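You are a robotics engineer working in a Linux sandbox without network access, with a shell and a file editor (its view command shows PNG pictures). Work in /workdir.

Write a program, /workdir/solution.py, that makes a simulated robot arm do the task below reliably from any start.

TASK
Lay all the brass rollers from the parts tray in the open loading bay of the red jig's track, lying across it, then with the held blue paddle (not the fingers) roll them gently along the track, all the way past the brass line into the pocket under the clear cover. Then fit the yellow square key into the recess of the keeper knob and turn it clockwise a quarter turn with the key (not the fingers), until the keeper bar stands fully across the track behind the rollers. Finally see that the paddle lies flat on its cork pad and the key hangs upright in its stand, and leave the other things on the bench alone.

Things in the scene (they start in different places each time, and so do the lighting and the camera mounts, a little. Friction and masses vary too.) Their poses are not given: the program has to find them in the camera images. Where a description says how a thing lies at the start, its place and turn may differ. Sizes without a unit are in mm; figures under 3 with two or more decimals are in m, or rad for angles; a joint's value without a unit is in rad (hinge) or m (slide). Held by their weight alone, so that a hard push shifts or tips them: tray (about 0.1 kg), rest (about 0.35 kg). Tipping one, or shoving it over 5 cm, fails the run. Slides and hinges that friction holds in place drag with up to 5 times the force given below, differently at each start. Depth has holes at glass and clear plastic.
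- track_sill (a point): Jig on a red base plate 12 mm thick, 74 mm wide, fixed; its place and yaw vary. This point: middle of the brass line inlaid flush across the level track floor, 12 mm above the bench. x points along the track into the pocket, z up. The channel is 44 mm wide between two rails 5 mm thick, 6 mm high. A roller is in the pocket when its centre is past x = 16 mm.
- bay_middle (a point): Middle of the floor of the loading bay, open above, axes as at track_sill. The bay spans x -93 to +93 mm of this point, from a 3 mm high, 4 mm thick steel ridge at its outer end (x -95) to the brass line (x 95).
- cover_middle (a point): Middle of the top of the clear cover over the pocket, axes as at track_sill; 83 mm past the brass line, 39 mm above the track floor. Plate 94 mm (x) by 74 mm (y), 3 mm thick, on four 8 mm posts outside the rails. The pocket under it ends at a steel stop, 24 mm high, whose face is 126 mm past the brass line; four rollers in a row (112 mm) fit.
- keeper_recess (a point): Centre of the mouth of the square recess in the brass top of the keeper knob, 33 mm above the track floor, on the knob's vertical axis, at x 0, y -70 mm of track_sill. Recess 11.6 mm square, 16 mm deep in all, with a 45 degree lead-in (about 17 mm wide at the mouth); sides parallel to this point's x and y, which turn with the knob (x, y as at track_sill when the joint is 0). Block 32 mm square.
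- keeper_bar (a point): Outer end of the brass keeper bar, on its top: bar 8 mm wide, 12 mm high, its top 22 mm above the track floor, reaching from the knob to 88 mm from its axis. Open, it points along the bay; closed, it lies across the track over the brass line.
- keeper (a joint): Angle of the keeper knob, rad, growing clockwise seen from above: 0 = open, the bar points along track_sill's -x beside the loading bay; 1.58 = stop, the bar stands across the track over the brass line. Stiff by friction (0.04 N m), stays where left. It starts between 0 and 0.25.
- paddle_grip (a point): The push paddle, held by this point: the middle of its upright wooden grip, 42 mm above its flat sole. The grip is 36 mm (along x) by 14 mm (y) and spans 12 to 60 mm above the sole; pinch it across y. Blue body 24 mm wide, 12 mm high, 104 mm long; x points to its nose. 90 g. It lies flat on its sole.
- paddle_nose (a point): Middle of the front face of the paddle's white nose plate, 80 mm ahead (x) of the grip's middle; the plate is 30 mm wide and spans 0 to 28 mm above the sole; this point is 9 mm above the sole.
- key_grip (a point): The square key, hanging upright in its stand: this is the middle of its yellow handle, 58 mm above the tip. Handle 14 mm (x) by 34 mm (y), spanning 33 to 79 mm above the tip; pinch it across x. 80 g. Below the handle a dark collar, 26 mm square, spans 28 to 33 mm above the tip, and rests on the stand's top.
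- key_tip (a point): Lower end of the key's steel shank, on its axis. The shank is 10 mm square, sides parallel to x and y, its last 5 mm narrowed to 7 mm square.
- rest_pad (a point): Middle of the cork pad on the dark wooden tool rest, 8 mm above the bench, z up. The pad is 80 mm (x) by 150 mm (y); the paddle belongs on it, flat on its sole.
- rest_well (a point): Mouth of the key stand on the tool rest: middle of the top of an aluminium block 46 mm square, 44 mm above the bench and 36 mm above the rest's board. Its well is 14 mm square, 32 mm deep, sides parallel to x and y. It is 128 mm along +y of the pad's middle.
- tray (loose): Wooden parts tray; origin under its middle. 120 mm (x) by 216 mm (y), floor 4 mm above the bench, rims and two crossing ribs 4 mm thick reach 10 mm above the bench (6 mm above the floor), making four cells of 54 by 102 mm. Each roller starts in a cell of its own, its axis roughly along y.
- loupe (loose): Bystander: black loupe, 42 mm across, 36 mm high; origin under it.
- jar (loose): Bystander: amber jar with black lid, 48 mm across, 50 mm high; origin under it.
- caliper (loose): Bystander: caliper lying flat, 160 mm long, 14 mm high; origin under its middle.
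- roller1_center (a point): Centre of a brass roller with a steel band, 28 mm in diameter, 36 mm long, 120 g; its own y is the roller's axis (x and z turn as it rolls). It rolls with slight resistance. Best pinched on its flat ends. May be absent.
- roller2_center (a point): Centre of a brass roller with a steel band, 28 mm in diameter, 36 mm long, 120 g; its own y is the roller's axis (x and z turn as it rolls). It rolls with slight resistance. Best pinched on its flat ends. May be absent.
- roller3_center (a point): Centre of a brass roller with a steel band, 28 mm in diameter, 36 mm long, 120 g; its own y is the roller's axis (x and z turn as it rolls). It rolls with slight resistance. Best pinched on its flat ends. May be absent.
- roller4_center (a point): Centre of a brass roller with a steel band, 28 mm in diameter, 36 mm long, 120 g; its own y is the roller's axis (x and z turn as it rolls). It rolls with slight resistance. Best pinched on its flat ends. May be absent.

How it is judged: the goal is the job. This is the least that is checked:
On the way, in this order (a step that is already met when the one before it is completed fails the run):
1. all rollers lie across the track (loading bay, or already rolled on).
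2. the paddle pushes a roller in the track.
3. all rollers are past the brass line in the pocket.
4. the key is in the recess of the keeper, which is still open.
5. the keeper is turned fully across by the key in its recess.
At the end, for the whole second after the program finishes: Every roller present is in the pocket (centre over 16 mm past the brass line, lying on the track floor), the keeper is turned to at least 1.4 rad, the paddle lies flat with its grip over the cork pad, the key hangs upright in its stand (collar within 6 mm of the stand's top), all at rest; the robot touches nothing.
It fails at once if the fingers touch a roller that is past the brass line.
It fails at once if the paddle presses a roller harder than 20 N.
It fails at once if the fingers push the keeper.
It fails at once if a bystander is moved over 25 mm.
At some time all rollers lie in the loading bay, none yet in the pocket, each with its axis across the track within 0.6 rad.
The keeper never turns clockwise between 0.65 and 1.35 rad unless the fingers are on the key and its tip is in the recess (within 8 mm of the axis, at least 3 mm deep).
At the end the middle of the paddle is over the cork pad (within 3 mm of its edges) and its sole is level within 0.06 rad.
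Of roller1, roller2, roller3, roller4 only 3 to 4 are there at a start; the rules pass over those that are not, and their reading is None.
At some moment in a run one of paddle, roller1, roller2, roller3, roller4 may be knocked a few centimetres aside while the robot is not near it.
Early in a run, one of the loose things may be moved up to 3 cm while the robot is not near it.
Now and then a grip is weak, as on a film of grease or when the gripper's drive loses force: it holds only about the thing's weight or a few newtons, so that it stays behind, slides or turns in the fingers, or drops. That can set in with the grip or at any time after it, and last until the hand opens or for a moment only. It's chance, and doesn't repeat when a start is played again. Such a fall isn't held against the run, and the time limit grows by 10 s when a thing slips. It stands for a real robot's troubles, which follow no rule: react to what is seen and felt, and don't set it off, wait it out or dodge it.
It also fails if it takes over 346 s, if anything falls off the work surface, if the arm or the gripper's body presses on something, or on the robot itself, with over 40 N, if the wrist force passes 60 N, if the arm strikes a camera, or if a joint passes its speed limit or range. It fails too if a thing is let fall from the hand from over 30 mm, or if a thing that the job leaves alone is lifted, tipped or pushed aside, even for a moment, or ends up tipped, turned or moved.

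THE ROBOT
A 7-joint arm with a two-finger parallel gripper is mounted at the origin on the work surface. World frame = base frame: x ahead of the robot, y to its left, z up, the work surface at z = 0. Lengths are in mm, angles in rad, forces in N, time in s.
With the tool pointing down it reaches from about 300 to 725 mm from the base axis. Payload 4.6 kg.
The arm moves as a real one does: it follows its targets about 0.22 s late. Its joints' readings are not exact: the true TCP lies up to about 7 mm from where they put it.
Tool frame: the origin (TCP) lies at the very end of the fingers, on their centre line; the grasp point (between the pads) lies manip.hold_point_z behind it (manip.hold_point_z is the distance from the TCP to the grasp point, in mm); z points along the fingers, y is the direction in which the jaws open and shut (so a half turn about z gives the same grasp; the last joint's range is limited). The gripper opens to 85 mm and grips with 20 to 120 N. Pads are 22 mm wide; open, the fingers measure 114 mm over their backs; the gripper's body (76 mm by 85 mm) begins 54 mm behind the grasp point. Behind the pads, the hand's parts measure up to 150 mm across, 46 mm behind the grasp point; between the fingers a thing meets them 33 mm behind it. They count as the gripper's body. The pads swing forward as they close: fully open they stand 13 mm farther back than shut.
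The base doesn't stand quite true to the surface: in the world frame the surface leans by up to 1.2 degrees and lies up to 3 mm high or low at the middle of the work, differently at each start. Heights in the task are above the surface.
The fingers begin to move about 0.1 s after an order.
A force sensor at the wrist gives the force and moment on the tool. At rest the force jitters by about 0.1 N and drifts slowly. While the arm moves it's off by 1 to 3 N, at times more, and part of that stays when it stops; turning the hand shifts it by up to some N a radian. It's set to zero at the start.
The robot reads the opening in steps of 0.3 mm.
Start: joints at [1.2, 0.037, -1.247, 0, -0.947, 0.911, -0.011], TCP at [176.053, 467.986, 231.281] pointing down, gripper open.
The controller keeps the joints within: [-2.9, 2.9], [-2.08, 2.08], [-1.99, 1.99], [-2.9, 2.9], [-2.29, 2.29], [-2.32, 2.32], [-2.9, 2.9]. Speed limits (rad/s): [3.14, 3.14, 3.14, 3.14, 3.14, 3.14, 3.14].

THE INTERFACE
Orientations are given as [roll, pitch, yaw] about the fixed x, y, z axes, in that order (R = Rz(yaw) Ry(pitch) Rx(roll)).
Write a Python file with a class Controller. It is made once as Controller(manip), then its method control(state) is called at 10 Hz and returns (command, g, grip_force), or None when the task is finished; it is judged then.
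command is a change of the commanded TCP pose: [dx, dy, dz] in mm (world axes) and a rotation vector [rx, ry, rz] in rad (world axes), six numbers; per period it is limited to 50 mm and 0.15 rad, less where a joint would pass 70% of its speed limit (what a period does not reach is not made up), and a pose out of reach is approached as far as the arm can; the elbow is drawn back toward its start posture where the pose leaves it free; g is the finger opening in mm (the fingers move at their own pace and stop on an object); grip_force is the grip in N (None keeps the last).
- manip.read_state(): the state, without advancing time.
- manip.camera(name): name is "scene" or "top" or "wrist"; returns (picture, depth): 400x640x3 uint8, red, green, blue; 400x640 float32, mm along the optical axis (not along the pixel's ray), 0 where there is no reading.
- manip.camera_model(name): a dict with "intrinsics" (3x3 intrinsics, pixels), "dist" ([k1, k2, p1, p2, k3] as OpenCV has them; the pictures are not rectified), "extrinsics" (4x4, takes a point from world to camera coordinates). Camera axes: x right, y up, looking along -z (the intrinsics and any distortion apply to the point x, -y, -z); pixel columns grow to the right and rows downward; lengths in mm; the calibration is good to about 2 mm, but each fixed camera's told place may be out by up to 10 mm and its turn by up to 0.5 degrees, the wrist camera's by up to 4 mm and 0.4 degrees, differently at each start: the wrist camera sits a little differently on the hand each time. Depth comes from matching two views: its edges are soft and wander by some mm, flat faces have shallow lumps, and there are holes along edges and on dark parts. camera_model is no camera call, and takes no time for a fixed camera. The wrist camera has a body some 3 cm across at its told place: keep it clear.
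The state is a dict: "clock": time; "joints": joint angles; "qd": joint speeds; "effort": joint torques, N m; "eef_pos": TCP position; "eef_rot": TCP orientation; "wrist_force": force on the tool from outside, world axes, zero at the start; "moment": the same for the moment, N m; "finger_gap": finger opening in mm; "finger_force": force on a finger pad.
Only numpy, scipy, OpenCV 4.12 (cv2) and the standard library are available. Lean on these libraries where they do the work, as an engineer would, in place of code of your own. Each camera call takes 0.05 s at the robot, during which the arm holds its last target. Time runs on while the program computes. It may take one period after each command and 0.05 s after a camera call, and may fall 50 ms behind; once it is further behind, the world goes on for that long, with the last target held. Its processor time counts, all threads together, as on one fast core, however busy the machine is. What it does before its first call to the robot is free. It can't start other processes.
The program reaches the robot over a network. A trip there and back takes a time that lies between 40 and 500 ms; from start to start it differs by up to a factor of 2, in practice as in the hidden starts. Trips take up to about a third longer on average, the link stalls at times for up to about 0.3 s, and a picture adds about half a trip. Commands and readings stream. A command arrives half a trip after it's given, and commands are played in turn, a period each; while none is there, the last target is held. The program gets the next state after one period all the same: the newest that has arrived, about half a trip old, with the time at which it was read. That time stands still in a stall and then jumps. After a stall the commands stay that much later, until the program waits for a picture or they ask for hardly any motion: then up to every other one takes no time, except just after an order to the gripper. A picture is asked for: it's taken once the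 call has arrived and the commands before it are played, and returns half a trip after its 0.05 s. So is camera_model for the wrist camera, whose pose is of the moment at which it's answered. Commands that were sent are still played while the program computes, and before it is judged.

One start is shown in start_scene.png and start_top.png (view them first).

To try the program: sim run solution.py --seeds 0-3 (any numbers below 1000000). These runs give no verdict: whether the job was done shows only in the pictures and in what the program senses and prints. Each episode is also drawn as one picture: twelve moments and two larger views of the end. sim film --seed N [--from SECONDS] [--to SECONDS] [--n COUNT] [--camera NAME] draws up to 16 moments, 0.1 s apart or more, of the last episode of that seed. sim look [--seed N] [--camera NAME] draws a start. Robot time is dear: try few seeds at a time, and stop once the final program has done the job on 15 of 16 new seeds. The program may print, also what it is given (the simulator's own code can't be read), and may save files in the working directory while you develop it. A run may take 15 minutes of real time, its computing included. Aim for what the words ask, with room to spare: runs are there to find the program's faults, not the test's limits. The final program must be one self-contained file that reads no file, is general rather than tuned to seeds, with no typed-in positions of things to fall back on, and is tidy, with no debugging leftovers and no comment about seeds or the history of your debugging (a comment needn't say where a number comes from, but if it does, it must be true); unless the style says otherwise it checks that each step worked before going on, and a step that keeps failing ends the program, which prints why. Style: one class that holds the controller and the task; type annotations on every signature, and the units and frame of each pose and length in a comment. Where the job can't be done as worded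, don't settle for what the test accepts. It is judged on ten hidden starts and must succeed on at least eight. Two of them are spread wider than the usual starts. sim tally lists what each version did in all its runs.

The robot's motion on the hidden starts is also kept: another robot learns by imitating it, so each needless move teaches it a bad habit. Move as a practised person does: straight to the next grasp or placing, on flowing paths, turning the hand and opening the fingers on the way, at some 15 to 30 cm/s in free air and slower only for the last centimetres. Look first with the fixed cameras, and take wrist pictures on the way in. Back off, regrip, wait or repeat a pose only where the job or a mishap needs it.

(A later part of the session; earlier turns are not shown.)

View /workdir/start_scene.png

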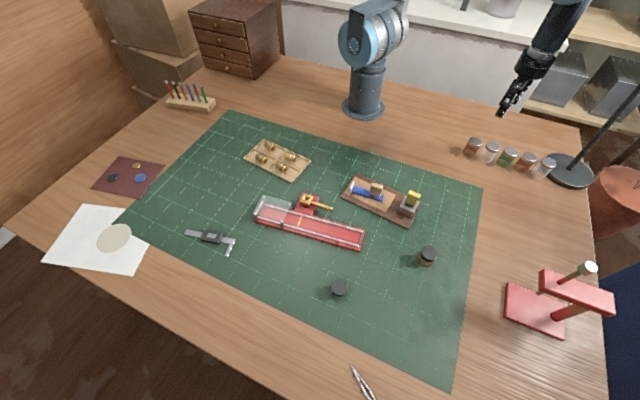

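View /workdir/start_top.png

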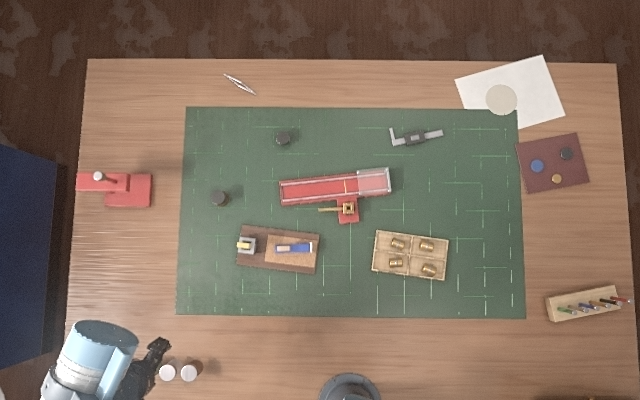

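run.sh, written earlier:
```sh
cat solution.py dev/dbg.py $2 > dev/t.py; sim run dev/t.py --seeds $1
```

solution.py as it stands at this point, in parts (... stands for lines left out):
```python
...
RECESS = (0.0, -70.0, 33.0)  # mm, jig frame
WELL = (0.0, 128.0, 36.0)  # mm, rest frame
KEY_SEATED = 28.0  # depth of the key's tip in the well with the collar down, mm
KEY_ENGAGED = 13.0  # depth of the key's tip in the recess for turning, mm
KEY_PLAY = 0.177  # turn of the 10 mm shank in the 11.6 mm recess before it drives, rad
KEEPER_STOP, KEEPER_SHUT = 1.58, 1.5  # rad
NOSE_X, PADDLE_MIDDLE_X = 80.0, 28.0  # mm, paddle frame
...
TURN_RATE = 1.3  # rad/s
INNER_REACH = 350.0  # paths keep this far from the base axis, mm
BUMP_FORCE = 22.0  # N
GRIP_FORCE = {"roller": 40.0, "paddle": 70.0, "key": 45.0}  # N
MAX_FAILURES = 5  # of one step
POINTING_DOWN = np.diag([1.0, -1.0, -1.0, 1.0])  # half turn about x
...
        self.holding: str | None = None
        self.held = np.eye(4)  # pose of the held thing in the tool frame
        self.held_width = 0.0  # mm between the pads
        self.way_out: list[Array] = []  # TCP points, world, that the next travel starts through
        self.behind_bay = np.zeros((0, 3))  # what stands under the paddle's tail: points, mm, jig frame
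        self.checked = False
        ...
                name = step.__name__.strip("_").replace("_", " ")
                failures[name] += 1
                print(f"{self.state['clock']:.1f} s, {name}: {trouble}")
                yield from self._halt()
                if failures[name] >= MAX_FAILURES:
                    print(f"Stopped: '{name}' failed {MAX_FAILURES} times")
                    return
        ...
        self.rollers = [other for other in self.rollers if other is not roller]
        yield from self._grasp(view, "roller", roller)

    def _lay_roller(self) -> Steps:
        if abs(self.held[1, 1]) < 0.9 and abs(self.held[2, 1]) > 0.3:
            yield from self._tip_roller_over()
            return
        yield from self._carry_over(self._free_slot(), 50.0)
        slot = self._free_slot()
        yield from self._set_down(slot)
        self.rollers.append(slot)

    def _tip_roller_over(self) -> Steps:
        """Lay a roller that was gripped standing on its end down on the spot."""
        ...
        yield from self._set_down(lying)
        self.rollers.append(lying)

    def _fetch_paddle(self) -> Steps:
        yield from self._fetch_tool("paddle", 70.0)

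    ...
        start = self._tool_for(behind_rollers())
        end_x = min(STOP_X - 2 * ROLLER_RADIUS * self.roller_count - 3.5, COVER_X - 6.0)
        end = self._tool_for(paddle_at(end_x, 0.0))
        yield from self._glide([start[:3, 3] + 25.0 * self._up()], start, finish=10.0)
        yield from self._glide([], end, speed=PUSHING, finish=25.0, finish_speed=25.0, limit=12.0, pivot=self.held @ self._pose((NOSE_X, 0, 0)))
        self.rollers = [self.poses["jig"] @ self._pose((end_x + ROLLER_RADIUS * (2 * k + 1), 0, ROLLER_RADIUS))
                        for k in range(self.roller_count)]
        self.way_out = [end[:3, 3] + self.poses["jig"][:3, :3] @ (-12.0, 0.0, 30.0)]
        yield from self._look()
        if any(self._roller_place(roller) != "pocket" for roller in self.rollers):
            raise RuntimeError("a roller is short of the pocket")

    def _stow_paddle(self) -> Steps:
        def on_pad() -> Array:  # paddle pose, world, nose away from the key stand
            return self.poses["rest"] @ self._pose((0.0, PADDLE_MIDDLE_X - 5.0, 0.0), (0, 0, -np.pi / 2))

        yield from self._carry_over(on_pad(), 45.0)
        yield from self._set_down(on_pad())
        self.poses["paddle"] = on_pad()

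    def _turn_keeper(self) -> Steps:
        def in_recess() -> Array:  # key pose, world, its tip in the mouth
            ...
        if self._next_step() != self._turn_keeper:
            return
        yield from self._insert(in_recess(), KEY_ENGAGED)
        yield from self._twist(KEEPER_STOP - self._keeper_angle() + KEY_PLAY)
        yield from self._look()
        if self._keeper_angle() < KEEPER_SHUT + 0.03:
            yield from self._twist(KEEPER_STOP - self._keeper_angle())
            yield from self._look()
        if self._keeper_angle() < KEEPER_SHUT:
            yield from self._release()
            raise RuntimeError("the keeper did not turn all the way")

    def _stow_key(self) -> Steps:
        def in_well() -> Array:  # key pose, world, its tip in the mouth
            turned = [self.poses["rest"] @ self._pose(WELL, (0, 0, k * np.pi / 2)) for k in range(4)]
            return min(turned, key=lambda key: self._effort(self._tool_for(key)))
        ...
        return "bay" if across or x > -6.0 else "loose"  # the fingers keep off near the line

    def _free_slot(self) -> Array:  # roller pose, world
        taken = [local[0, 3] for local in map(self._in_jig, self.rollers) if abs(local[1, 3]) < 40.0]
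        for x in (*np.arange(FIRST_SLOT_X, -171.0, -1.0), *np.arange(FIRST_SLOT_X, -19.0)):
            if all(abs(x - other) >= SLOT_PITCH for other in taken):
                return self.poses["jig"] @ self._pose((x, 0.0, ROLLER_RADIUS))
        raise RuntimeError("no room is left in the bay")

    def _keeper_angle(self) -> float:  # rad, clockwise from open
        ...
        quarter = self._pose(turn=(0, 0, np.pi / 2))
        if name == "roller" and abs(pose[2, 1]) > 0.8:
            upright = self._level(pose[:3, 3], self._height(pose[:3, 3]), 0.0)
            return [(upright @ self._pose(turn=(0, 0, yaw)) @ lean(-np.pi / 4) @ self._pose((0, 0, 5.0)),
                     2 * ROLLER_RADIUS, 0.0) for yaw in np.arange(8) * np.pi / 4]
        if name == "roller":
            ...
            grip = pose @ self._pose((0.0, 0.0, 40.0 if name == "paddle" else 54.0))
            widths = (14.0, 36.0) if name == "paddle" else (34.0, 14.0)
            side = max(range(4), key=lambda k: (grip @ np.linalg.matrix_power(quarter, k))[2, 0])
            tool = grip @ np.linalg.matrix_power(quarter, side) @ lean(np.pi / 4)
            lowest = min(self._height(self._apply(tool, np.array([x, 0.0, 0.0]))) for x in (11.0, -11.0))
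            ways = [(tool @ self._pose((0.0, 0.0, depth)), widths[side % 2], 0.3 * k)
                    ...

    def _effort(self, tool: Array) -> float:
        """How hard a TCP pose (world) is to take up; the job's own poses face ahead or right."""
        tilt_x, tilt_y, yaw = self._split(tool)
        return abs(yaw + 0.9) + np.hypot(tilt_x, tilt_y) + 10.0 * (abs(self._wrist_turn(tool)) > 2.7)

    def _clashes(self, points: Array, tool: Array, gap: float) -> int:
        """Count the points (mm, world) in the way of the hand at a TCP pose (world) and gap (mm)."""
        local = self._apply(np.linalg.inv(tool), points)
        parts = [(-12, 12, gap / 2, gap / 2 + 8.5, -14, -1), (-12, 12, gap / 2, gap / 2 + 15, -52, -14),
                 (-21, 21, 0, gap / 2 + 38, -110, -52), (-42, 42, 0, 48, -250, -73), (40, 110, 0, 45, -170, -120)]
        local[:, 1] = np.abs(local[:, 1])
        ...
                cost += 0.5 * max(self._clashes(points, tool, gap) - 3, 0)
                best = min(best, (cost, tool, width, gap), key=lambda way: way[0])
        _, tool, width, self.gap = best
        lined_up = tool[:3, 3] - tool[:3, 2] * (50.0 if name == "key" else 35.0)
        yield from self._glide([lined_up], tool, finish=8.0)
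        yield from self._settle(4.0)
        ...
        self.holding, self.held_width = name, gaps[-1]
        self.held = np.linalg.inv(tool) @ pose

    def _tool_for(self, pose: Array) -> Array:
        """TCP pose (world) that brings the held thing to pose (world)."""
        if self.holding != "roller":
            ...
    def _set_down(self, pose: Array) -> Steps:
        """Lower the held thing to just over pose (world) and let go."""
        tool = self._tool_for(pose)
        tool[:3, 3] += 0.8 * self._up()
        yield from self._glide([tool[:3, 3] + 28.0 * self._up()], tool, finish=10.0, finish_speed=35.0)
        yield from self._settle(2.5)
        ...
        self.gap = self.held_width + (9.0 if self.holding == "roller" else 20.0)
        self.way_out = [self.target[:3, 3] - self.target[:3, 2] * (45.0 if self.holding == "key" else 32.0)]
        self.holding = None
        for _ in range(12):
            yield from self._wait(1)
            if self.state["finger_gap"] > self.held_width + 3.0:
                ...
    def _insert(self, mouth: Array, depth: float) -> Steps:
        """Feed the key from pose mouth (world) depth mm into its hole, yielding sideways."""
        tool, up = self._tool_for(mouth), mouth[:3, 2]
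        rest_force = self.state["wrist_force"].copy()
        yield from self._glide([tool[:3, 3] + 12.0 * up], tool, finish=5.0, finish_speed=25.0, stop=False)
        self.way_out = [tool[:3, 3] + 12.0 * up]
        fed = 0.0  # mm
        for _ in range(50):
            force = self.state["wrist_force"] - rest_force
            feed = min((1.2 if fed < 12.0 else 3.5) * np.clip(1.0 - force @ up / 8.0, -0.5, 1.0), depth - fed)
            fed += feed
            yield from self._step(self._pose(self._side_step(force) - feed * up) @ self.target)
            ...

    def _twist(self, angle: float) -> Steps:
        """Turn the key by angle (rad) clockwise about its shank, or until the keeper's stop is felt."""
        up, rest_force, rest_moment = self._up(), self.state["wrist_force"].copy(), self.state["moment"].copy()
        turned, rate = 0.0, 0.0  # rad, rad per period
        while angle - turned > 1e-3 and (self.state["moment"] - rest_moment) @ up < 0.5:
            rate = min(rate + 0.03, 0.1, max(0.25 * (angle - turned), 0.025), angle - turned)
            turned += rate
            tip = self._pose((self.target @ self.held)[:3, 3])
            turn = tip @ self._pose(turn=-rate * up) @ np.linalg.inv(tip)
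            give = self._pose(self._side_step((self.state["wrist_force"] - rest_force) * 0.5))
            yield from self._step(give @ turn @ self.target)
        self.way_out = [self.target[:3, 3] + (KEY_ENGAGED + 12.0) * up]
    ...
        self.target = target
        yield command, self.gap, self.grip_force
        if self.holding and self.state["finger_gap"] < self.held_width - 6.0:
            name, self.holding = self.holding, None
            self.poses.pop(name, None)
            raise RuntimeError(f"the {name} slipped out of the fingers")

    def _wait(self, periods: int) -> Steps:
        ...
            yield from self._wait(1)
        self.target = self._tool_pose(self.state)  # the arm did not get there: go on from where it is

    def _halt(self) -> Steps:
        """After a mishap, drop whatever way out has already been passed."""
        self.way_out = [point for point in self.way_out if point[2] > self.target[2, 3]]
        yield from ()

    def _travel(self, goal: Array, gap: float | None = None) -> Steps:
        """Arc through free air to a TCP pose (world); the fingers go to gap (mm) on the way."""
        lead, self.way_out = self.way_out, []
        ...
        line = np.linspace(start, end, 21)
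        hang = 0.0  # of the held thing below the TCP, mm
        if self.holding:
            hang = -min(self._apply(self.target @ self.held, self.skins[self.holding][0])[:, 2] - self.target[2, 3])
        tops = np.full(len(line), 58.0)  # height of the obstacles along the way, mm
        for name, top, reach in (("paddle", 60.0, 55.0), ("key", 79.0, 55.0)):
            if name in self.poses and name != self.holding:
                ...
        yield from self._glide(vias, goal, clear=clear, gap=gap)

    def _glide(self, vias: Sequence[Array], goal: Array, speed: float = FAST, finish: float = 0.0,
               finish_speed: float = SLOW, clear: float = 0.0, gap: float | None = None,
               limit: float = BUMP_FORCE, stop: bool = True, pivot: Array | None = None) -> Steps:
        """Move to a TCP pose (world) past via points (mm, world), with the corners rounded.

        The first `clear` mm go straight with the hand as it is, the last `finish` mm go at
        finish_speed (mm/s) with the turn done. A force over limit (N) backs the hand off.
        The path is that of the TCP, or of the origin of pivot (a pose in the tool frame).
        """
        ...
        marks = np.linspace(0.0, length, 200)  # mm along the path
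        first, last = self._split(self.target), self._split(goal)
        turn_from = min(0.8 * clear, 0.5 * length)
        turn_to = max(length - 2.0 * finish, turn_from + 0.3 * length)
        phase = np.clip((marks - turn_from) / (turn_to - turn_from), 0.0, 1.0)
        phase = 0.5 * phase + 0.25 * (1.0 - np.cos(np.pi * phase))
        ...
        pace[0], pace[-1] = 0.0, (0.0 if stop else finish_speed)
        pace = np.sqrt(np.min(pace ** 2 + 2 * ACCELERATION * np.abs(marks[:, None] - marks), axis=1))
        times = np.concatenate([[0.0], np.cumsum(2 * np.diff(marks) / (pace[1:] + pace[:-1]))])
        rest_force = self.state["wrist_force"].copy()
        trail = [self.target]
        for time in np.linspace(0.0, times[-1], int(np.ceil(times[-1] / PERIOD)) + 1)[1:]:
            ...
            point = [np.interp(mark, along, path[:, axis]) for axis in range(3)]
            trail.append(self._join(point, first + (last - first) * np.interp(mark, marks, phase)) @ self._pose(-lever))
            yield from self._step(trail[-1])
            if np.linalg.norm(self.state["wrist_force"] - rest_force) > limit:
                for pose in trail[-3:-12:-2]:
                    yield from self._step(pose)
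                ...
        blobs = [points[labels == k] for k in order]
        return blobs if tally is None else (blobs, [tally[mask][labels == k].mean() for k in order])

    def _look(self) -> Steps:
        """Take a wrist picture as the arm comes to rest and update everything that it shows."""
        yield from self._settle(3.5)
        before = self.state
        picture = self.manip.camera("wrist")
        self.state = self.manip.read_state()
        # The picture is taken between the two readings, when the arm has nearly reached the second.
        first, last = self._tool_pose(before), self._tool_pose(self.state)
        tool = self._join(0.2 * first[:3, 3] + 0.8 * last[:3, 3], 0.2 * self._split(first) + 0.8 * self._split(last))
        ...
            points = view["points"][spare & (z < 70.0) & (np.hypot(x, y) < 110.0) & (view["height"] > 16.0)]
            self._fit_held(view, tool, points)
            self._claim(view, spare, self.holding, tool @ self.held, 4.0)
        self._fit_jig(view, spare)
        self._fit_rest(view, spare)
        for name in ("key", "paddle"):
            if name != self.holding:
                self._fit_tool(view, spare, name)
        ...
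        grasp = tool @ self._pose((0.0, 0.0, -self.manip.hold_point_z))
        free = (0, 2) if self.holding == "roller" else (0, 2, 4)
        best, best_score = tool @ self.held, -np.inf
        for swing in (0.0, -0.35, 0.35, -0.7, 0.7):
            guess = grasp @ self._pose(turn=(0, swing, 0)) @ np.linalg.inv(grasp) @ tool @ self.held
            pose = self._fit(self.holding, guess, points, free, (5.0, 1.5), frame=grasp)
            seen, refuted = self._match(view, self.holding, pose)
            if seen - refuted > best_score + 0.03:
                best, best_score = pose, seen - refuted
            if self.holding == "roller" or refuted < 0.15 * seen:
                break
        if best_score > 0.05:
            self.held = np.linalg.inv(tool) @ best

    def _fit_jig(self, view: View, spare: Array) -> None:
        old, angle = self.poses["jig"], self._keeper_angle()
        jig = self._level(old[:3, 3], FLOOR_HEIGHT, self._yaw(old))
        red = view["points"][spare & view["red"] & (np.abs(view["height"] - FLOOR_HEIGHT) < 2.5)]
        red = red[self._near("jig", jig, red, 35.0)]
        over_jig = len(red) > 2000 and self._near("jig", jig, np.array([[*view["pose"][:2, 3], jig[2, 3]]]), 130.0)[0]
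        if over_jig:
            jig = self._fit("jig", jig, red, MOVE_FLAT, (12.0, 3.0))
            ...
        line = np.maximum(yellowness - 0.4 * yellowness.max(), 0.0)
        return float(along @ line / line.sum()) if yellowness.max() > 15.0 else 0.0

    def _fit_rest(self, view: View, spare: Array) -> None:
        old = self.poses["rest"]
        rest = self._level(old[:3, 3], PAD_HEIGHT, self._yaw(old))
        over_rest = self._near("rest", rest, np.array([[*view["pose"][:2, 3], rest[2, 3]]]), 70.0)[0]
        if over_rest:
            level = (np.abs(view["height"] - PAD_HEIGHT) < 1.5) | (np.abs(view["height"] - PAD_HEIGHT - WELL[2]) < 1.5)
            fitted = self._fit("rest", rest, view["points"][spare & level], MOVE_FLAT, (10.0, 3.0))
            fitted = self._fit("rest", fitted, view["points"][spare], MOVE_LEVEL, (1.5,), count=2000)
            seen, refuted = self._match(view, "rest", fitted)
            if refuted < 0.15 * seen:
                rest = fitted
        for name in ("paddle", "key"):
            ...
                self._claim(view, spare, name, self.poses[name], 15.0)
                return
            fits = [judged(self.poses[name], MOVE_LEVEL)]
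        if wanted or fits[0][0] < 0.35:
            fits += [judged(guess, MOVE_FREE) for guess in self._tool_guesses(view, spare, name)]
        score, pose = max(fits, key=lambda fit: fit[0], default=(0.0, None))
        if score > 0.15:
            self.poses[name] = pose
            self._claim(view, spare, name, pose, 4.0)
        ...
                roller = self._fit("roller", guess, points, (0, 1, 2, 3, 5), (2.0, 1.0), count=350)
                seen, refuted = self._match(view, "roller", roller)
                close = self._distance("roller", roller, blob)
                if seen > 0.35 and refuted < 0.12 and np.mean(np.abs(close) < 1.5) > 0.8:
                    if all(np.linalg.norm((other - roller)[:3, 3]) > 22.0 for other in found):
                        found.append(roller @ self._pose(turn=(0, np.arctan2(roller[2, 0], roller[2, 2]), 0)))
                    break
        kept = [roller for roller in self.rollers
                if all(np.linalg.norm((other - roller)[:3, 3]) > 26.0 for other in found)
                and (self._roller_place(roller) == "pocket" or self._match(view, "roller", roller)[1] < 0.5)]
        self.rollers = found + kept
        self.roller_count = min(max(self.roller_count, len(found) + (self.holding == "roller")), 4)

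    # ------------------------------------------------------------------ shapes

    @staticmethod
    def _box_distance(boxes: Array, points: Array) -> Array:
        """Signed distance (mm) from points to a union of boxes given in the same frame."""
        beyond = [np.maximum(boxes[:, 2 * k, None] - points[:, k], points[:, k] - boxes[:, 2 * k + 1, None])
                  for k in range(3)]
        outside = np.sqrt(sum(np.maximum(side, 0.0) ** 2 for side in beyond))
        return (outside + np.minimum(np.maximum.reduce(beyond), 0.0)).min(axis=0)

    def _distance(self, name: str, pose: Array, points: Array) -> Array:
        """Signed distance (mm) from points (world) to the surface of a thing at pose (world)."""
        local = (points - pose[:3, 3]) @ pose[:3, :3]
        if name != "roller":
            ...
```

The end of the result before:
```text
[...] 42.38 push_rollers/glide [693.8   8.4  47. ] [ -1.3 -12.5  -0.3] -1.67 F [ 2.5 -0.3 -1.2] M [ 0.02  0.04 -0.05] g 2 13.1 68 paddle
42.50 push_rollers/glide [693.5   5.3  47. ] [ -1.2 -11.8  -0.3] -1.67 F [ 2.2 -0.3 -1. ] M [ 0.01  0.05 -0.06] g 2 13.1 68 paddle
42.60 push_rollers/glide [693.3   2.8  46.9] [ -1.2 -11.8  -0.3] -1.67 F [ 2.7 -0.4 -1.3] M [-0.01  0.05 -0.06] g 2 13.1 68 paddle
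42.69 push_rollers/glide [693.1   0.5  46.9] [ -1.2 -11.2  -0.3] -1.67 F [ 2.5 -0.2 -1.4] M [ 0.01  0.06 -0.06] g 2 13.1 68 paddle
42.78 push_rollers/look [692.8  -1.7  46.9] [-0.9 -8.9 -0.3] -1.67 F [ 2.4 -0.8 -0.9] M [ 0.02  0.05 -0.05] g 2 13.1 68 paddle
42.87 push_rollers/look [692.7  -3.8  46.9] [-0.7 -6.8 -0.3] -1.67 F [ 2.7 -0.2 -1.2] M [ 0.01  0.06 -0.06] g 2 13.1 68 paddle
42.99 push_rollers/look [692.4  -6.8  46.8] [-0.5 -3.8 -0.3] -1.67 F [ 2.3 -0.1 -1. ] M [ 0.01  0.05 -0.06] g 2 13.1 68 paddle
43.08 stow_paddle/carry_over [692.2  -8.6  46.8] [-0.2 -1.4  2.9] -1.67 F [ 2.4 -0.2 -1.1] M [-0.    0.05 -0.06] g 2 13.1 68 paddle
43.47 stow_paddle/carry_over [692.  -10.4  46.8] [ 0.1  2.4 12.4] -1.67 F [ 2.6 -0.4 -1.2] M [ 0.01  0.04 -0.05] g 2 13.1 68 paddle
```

```bash
cd /workdir; python3 - <<'E'
s=open('solution.py').read()
def rep(a,b,n=1):
    global s
    assert s.count(a)>=1,a
    s=s.replace(a,b)
def between(a,b,new):
    global s
    i=s.index(a);j=s.index(b,i);s=s[:i]+new+s[j:]
rep('''GRIP_FORCE = {"roller": 40.0, "paddle": 70.0, "key": 45.0}  # N''','''GRIP_FORCE = {"roller": 24.0, "paddle": 32.0, "key": 26.0}  # N; light, so that a jam slides the thing
TWIST_GRIP_FORCE = 60.0  # N''')
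rep('''KEY_PLAY = 0.177  # turn of the 10 mm shank in the 11.6 mm recess before it drives, rad''','''KEY_PLAY = 0.36  # the most that the hand turns before the keeper follows, rad''')
rep("KEY_ENGAGED = 13.0","KEY_ENGAGED = 13.5")
rep('''        self.way_out: list''','''        self.picked = np.eye(4)  # pose at which the held thing was taken up, world
        self.free_force = np.zeros(3)  # wrist reading in free air, N, world
        self.way_out: list''')
rep('''                yield from self._halt()
''','')
between("    def _halt(","    def _travel(","")
between("    def _lay_roller(","    def _fetch_paddle(",'''    def _lay_roller(self) -> Steps:
        yield from self._carry_over(self._free_slot(), 50.0)
        slot = self._free_slot()
        yield from self._set_down(slot)
        self.rollers.append(slot)

''')
between("        taken = [local[0, 3]","                return self.poses[\"jig\"] @ self._pose((x, 0.0, ROLLER",'''        taken = [local[0, 3] for local in map(self._in_jig, self.rollers) if abs(local[1, 3]) < 40.0]
        room = 0.0 if abs(self.held[1, 1]) > 0.9 else 17.0  # for fingers that hold it by its round side
        for x in (*np.arange(FIRST_SLOT_X - 1.5 * room, -171.0, -0.5), *np.arange(FIRST_SLOT_X, -19.0)):
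            if all(abs(x - other) >= SLOT_PITCH + room for other in taken):
''')
rep('''            return self.poses["rest"] @ self._pose((0.0, PADDLE_MIDDLE_X - 5.0, 0.0), (0, 0, -np.pi / 2))
''','''            ways = [self.poses["rest"] @ self._pose((0.0, -5.0, 0.0), (0, 0, yaw)) @ self._pose((-PADDLE_MIDDLE_X, 0, 0))
                    for yaw in (-np.pi / 2, np.pi / 2)]
            return min(ways, key=lambda paddle: self._effort(self._tool_for(paddle)))
''')
rep("# paddle pose, world, nose away from the key stand","# paddle pose, world, lengthwise on the pad")
rep('''        self.poses["paddle"] = on_pad()
''','')
between("        yield from self._twist(KEEPER_STOP - self._keeper_angle() + KEY_PLAY)","    def _stow_key(",'''        yield from self._twist(KEEPER_STOP - self._keeper_angle() + KEY_PLAY)
        yield from self._look(free_air=False)
        if self._keeper_angle() < KEEPER_SHUT and self._held_true():
            yield from self._twist(min(KEEPER_STOP - self._keeper_angle() + 0.05, 0.35))
            yield from self._look(free_air=False)
        self.grip_force = GRIP_FORCE["key"]
        if self._keeper_angle() < KEEPER_SHUT:
            yield from self._release()
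            raise RuntimeError("the keeper did not turn all the way")

''')
rep('''(-12.0, 0.0, 30.0)]
        yield from self._look()''','''(-12.0, 0.0, 30.0)]
        yield from self._look(free_air=False)''')
rep('''lean(-np.pi / 4) @ self._pose((0, 0, 5.0)),''','''lean(0.95) @ self._pose((0, 0, 3.0)),''')
rep("side) @ lean(np.pi / 4)","side) @ lean(-np.pi / 4)")
between("        tilt_x, tilt_y, yaw = self._split(tool)","    def _clashes(",'''        tilt_x, tilt_y, yaw = self._split(tool)
        tilt = np.hypot(tilt_x, tilt_y)
        wrist = np.linalg.norm(self._apply(tool, np.array([0.0, 0.0, -330.0]))[:2])  # from the base axis, mm
        strain = max(330.0 - wrist, wrist - 700.0, 0.0) / 20.0 * (tilt > 0.2)
        return abs(yaw + 0.9) + tilt + strain + 10.0 * (abs(self._wrist_turn(tool)) > 2.6)

''')
between("        lined_up = tool[:3, 3]","    def _tool_for(",'''        straight = 22.0 if name == "roller" else 40.0  # the last stretch, with the thing between the pads, mm
        yield from self._glide([tool[:3, 3] - tool[:3, 2] * (straight + 12.0)], tool, finish=8.0, aligned=straight)
        yield from self._settle(7.0)
        opening = self.gap
        self.gap, self.grip_force = max(width - 12.0, 0.0), GRIP_FORCE[name]
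        if name == "paddle":
            yield from self._wait(1)
            self._check_behind_bay()  # while the fingers close
        for _ in range(15):
            yield from self._wait(1)
            if self.state["finger_gap"] < width + 2.5:
                break
        self.way_out = [tool[:3, 3] + (36.0 if name == "key" else 28.0) * self._up()]
        if self.state["finger_gap"] > width + 4.0:
            self.gap = opening
            yield from self._wait(4)
            self._put_back(name, pose)
            raise RuntimeError(f"the fingers do not close on the {name}")
        self.holding, self.held_width, self.picked = name, width, pose
        self.held = np.linalg.inv(tool) @ pose

    def _put_back(self, name: str, pose: Array) -> None:
        """Note that a thing is out of the hand and should be at pose (world)."""
        self.holding = None
        if name == "roller":
            self.rollers.append(pose)
        else:
            self.poses[name] = pose

''')
between("        tool[:3, 3] += 0.8 * self._up()","        for _ in range(12):",'''        tool[:3, 3] += 1.0 * self._up()
        yield from self._glide([tool[:3, 3] + 30.0 * self._up()], tool, finish=8.0, finish_speed=40.0, aligned=18.0)
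        yield from self._settle(3.5)
        yield from self._release()

    def _release(self) -> Steps:
        roller = self.holding == "roller"
        self._put_back(self.holding, self.target @ self.held)
        self.gap = self.held_width + (9.0 if roller else 20.0)
        self.way_out = [self.target[:3, 3] - self.target[:3, 2] * (28.0 if roller else 44.0)]
''')
rep('''        slot = self._free_slot()
        yield from self._set_down(slot)
        self.rollers.append(slot)
''','''        yield from self._set_down(self._free_slot())
''')
rep('''        rest_force = self.state["wrist_force"].copy()
        yield from self._glide([tool[:3, 3] + 12.0 * up], tool, finish=5.0, finish_speed=25.0, stop=False)''','''        yield from self._glide([tool[:3, 3] + 14.0 * up], tool, finish=4.0, finish_speed=22.0, aligned=6.0, stop=False)''')
rep('''            force = self.state["wrist_force"] - rest_force
            feed = min((1.2 if fed < 12.0 else 3.5)''','''            force = self.state["wrist_force"] - self.free_force
            feed = min((1.5 if fed < 13.0 else 3.5)''')
between("        up, rest_force, rest_moment","            turned += rate",'''        up, rest_moment = self._up(), self.state["moment"].copy()
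        self.grip_force = TWIST_GRIP_FORCE
        turned, rate = 0.0, 0.0  # rad, rad per period
        while angle - turned > 1e-3 and (self.state["moment"] - rest_moment) @ up < 0.35:
            rate = min(rate + 0.03, 0.11, max(0.25 * (angle - turned), 0.03), angle - turned)
''')
rep('(self.state["wrist_force"] - rest_force) * 0.5','(self.state["wrist_force"] - self.free_force) * 0.5')
between('''            name, self.holding = self.holding, None''','''            raise RuntimeError(f"the {name} slipped''','''            name, fallen = self.holding, self._tool_pose(self.state) @ self.held
            if np.linalg.norm((fallen - self.picked)[:2, 3]) < 45.0:
                fallen = self.picked
            elif name == "roller":
                fallen = self._level(fallen[:3, 3], ROLLER_RADIUS, self._yaw(fallen))
            else:
                fallen = self._level(fallen[:3, 3], 0.0, self._yaw(fallen))
            self._put_back(name, fallen)
            self.lost = name
            self.way_out = [self.target[:3, 3] + 20.0 * self._up()] * bool(self._height(self.target[:3, 3]) < 70.0)
''')
rep("            self.lost = name\n","")
rep('''            hang = -min(self._apply(self.target @ self.held, self.skins[self.holding][0])[:, 2] - self.target[2, 3])
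''','''            skin = self._apply(self.held, self.skins[self.holding][0])
            hang = max(-np.min(skin @ tool[2, :3]) for tool in (self.target, goal))
''')
rep("finish_speed: float = SLOW, clear: float = 0.0, gap","finish_speed: float = SLOW, clear: float = 0.0, aligned: float = 0.0, gap")
rep('''        The first `clear` mm go straight with the hand as it is, the last `finish` mm go at
        finish_speed (mm/s) with the turn done. A force''','''        The hand turns after the first `clear` mm and before the last `aligned` mm; the last
        `finish` mm go at finish_speed (mm/s). A force''')
rep("turn_to = max(length - 2.0 * finish,","turn_to = max(length - aligned,")
rep("[start[:3, 3] + 25.0 * self._up()], start, finish=10.0)","[start[:3, 3] + 30.0 * self._up()], start, finish=8.0, aligned=20.0)")
rep('''        rest_force = self.state["wrist_force"].copy()
        trail''','''        limit += np.linalg.norm(self.state["wrist_force"] - self.free_force)
        trail''')
rep('''np.linalg.norm(self.state["wrist_force"] - rest_force) > limit''','''np.linalg.norm(self.state["wrist_force"] - self.free_force) > limit''')
rep('''    def _look(self) -> Steps:''','''    def _look(self, free_air: bool = True) -> Steps:''')
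rep('''        # The picture is taken between''','''        if free_air:
            self.free_force = self.state["wrist_force"].copy()
        # The picture is taken between''')
rep("        self._fit_jig(view, spare)\n        self._fit_rest(view, spare)\n","        self._fit_jig(view, spare, tool)\n        self._fit_rest(view, spare, tool)\n")
rep("def _fit_jig(self, view: View, spare: Array) -> None:","def _fit_jig(self, view: View, spare: Array, tool: Array) -> None:  # tool: TCP pose, world")
rep("def _fit_rest(self, view: View, spare: Array) -> None:","def _fit_rest(self, view: View, spare: Array, tool: Array) -> None:  # tool: TCP pose, world")
rep('''np.array([[*view["pose"][:2, 3], jig[2, 3]]]), 130.0)[0]''','''np.array([[*tool[:2, 3], jig[2, 3]]]), 60.0)[0]''')
rep('''np.array([[*view["pose"][:2, 3], rest[2, 3]]]), 70.0)[0]''','''np.array([[*tool[:2, 3], rest[2, 3]]]), 45.0)[0]''')
rep('''        for swing in (0.0, -0.35, 0.35, -0.7, 0.7):
            guess = grasp @ self._pose(turn=(0, swing, 0)) @''','''        for slide, swing in product((0.0, 14.0), (0.0,) if self.holding == "roller" else (0.0, -0.35, 0.35, -0.7, 0.7)):
            guess = grasp @ self._pose((0.0, 0.0, slide), (0, swing, 0)) @''')
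rep('''            if self.holding == "roller" or refuted < 0.15 * seen:''','''            if refuted < 0.15 * seen:''')
rep('''        if wanted or fits[0][0] < 0.35:
            fits += [judged(guess, MOVE_FREE) for guess in self._tool_guesses(view, spare, name)]
        score, pose = max(fits, key=lambda fit: fit[0], default=(0.0, None))
''','''        if wanted or fits[0][0] < 0.5:
            fits += [judged(guess, MOVE_FREE) for guess in self._tool_guesses(view, spare, name)]
        score, pose = max(fits, key=lambda fit: fit[0], default=(0.0, np.eye(4)))
        if score > 0.15 and np.cos(0.2) < pose[:3, 2] @ self._up() < np.cos(0.01):
            level = judged(self._level(pose[:3, 3], self._height(pose[:3, 3]), self._yaw(pose)), MOVE_LEVEL)
            score, pose = level if level[0] > score - 0.05 else (score, pose)
''')
rep("if seen > 0.35 and refuted < 0.12","if seen > 0.5 and refuted < 0.12")
between("        kept = [roller for roller in self.rollers","    # ------------------------------------------------------------------ shapes",'''        self.roller_count = min(max(self.roller_count, len(found) + (self.holding == "roller")), 4)

        def apart(roller: Array, others: list[Array]) -> float:  # poses: world; mm
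            return min((np.linalg.norm((other - roller)[:3, 3]) for other in others), default=np.inf)

        moved = [roller for roller in found if apart(roller, self.rollers) > 26.0]
        kept = [roller for roller in self.rollers if apart(roller, found) > 26.0
                and (self._roller_place(roller) == "pocket" or self._match(view, "roller", roller)[1] < 0.5)]
        kept.sort(key=lambda roller: -apart(roller, moved))
        while kept and len(found + kept) + (self.holding == "roller") > self.roller_count and apart(kept[-1], moved) < 90.0:
            kept.pop()  # an old sighting of one that has moved
        self.rollers = found + kept

''')
open('solution.py','w').write(s)
E
sh run.sh 11-14
```

```text
seed 11: ran (71.99 s, 0.82 s of it while the program computed)
  peaks (forces smoothed over 0.04 s; joint_speed as a share of its limit): {'wrist_N': 11.94, 'joint_speed': 0.45}
  printed:
    log 7906
    Done: rollers in the pocket, keeper shut, paddle and key put away
    log 7906 t=70.5
seed 12: ran (46.02 s, 0.56 s of it while the program computed)
  peaks (forces smoothed over 0.04 s; joint_speed as a share of its limit): {'wrist_N': 36.65, 'joint_speed': 0.5}
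  printed:
    log 5787
    17.5 s, fetch roller: the fingers do not close on the roller
    24.2 s, fetch roller: the fingers do not close on the roller
    30.8 s, fetch roller: the fingers do not close on the roller
    37.6 s, fetch roller: the fingers do not close on the roller
    44.5 s, fetch roller: the fingers do not close on the roller
    Stopped: 'fetch roller' failed 5 times
    log 5787 t=44.5
seed 13: stopped at 15.00 s: the force at the wrist passed 60 N (15.0 s, 0.28 s of it while the program computed)
  peaks (forces smoothed over 0.04 s; joint_speed as a share of its limit): {'wrist_N': 64.78, 'joint_speed': 0.68}
  printed:
    log 7668
seed 14: stopped at 88.96 s: the program stopped with an error, or used up its computing time (88.96 s, 1.07 s of it while the program computed)
  peaks (forces smoothed over 0.04 s; joint_speed as a share of its limit): {'wrist_N': 13.55, 'joint_speed': 0.35}
  printed:
    Traceback (most recent call last):
      File "/workdir/dev/t.py", line 1124, in control
        if r is None: s.save()
                      ~~~~~~^^
      File "/workdir/dev/t.py", line 1117, in save
        _pk.dump(dict(rec=s.rec,log=s.log,lenses={n:{a:b for a,b in l.items() if a!='rays'} for n,l in s.lenses.items()}),open(f'/workdir/data/r_{k}.pkl','wb'))
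        ~~~~~~~~^^^^^^^^^^^^^^^^^^^^^^^^^^^^^^^^^^^^^^^^^^^^^^^^^^^^^^^^^^^^^^^^^^^^^^^^^^^^^^^^^^^^^^^^^^^^^^^^^^^^^^^^^^^^^^^^^^^^^^^^^^^^^^^^^^^^^^^^^^^^^^^^
    OSError: [Errno 27] File too large
    log 4639
    32.5 s, lay roller: the roller slipped out of the fingers
    66.5 s, search: a roller or a tool is nowhere to be seen
    71.8 s, search: a roller or a tool is nowhere to be seen
    77.1 s, search: a roller or a tool is nowhere to be seen
    82.5 s, search: a roller or a tool is nowhere to be seen
    88.2 s, search: a roller or a tool is nowhere to be seen
    Stopped: 'search' failed 5 times
    log 4639 t=88.2
seed 11 drawn, picture: /workdir/pics/film_26_11.png
seed 12 drawn, picture: /workdir/pics/film_26_12.png
seed 13 drawn, picture: /workdir/pics/film_26_13.png
seed 14 drawn, picture: /workdir/pics/film_26_14.png
4 run
```

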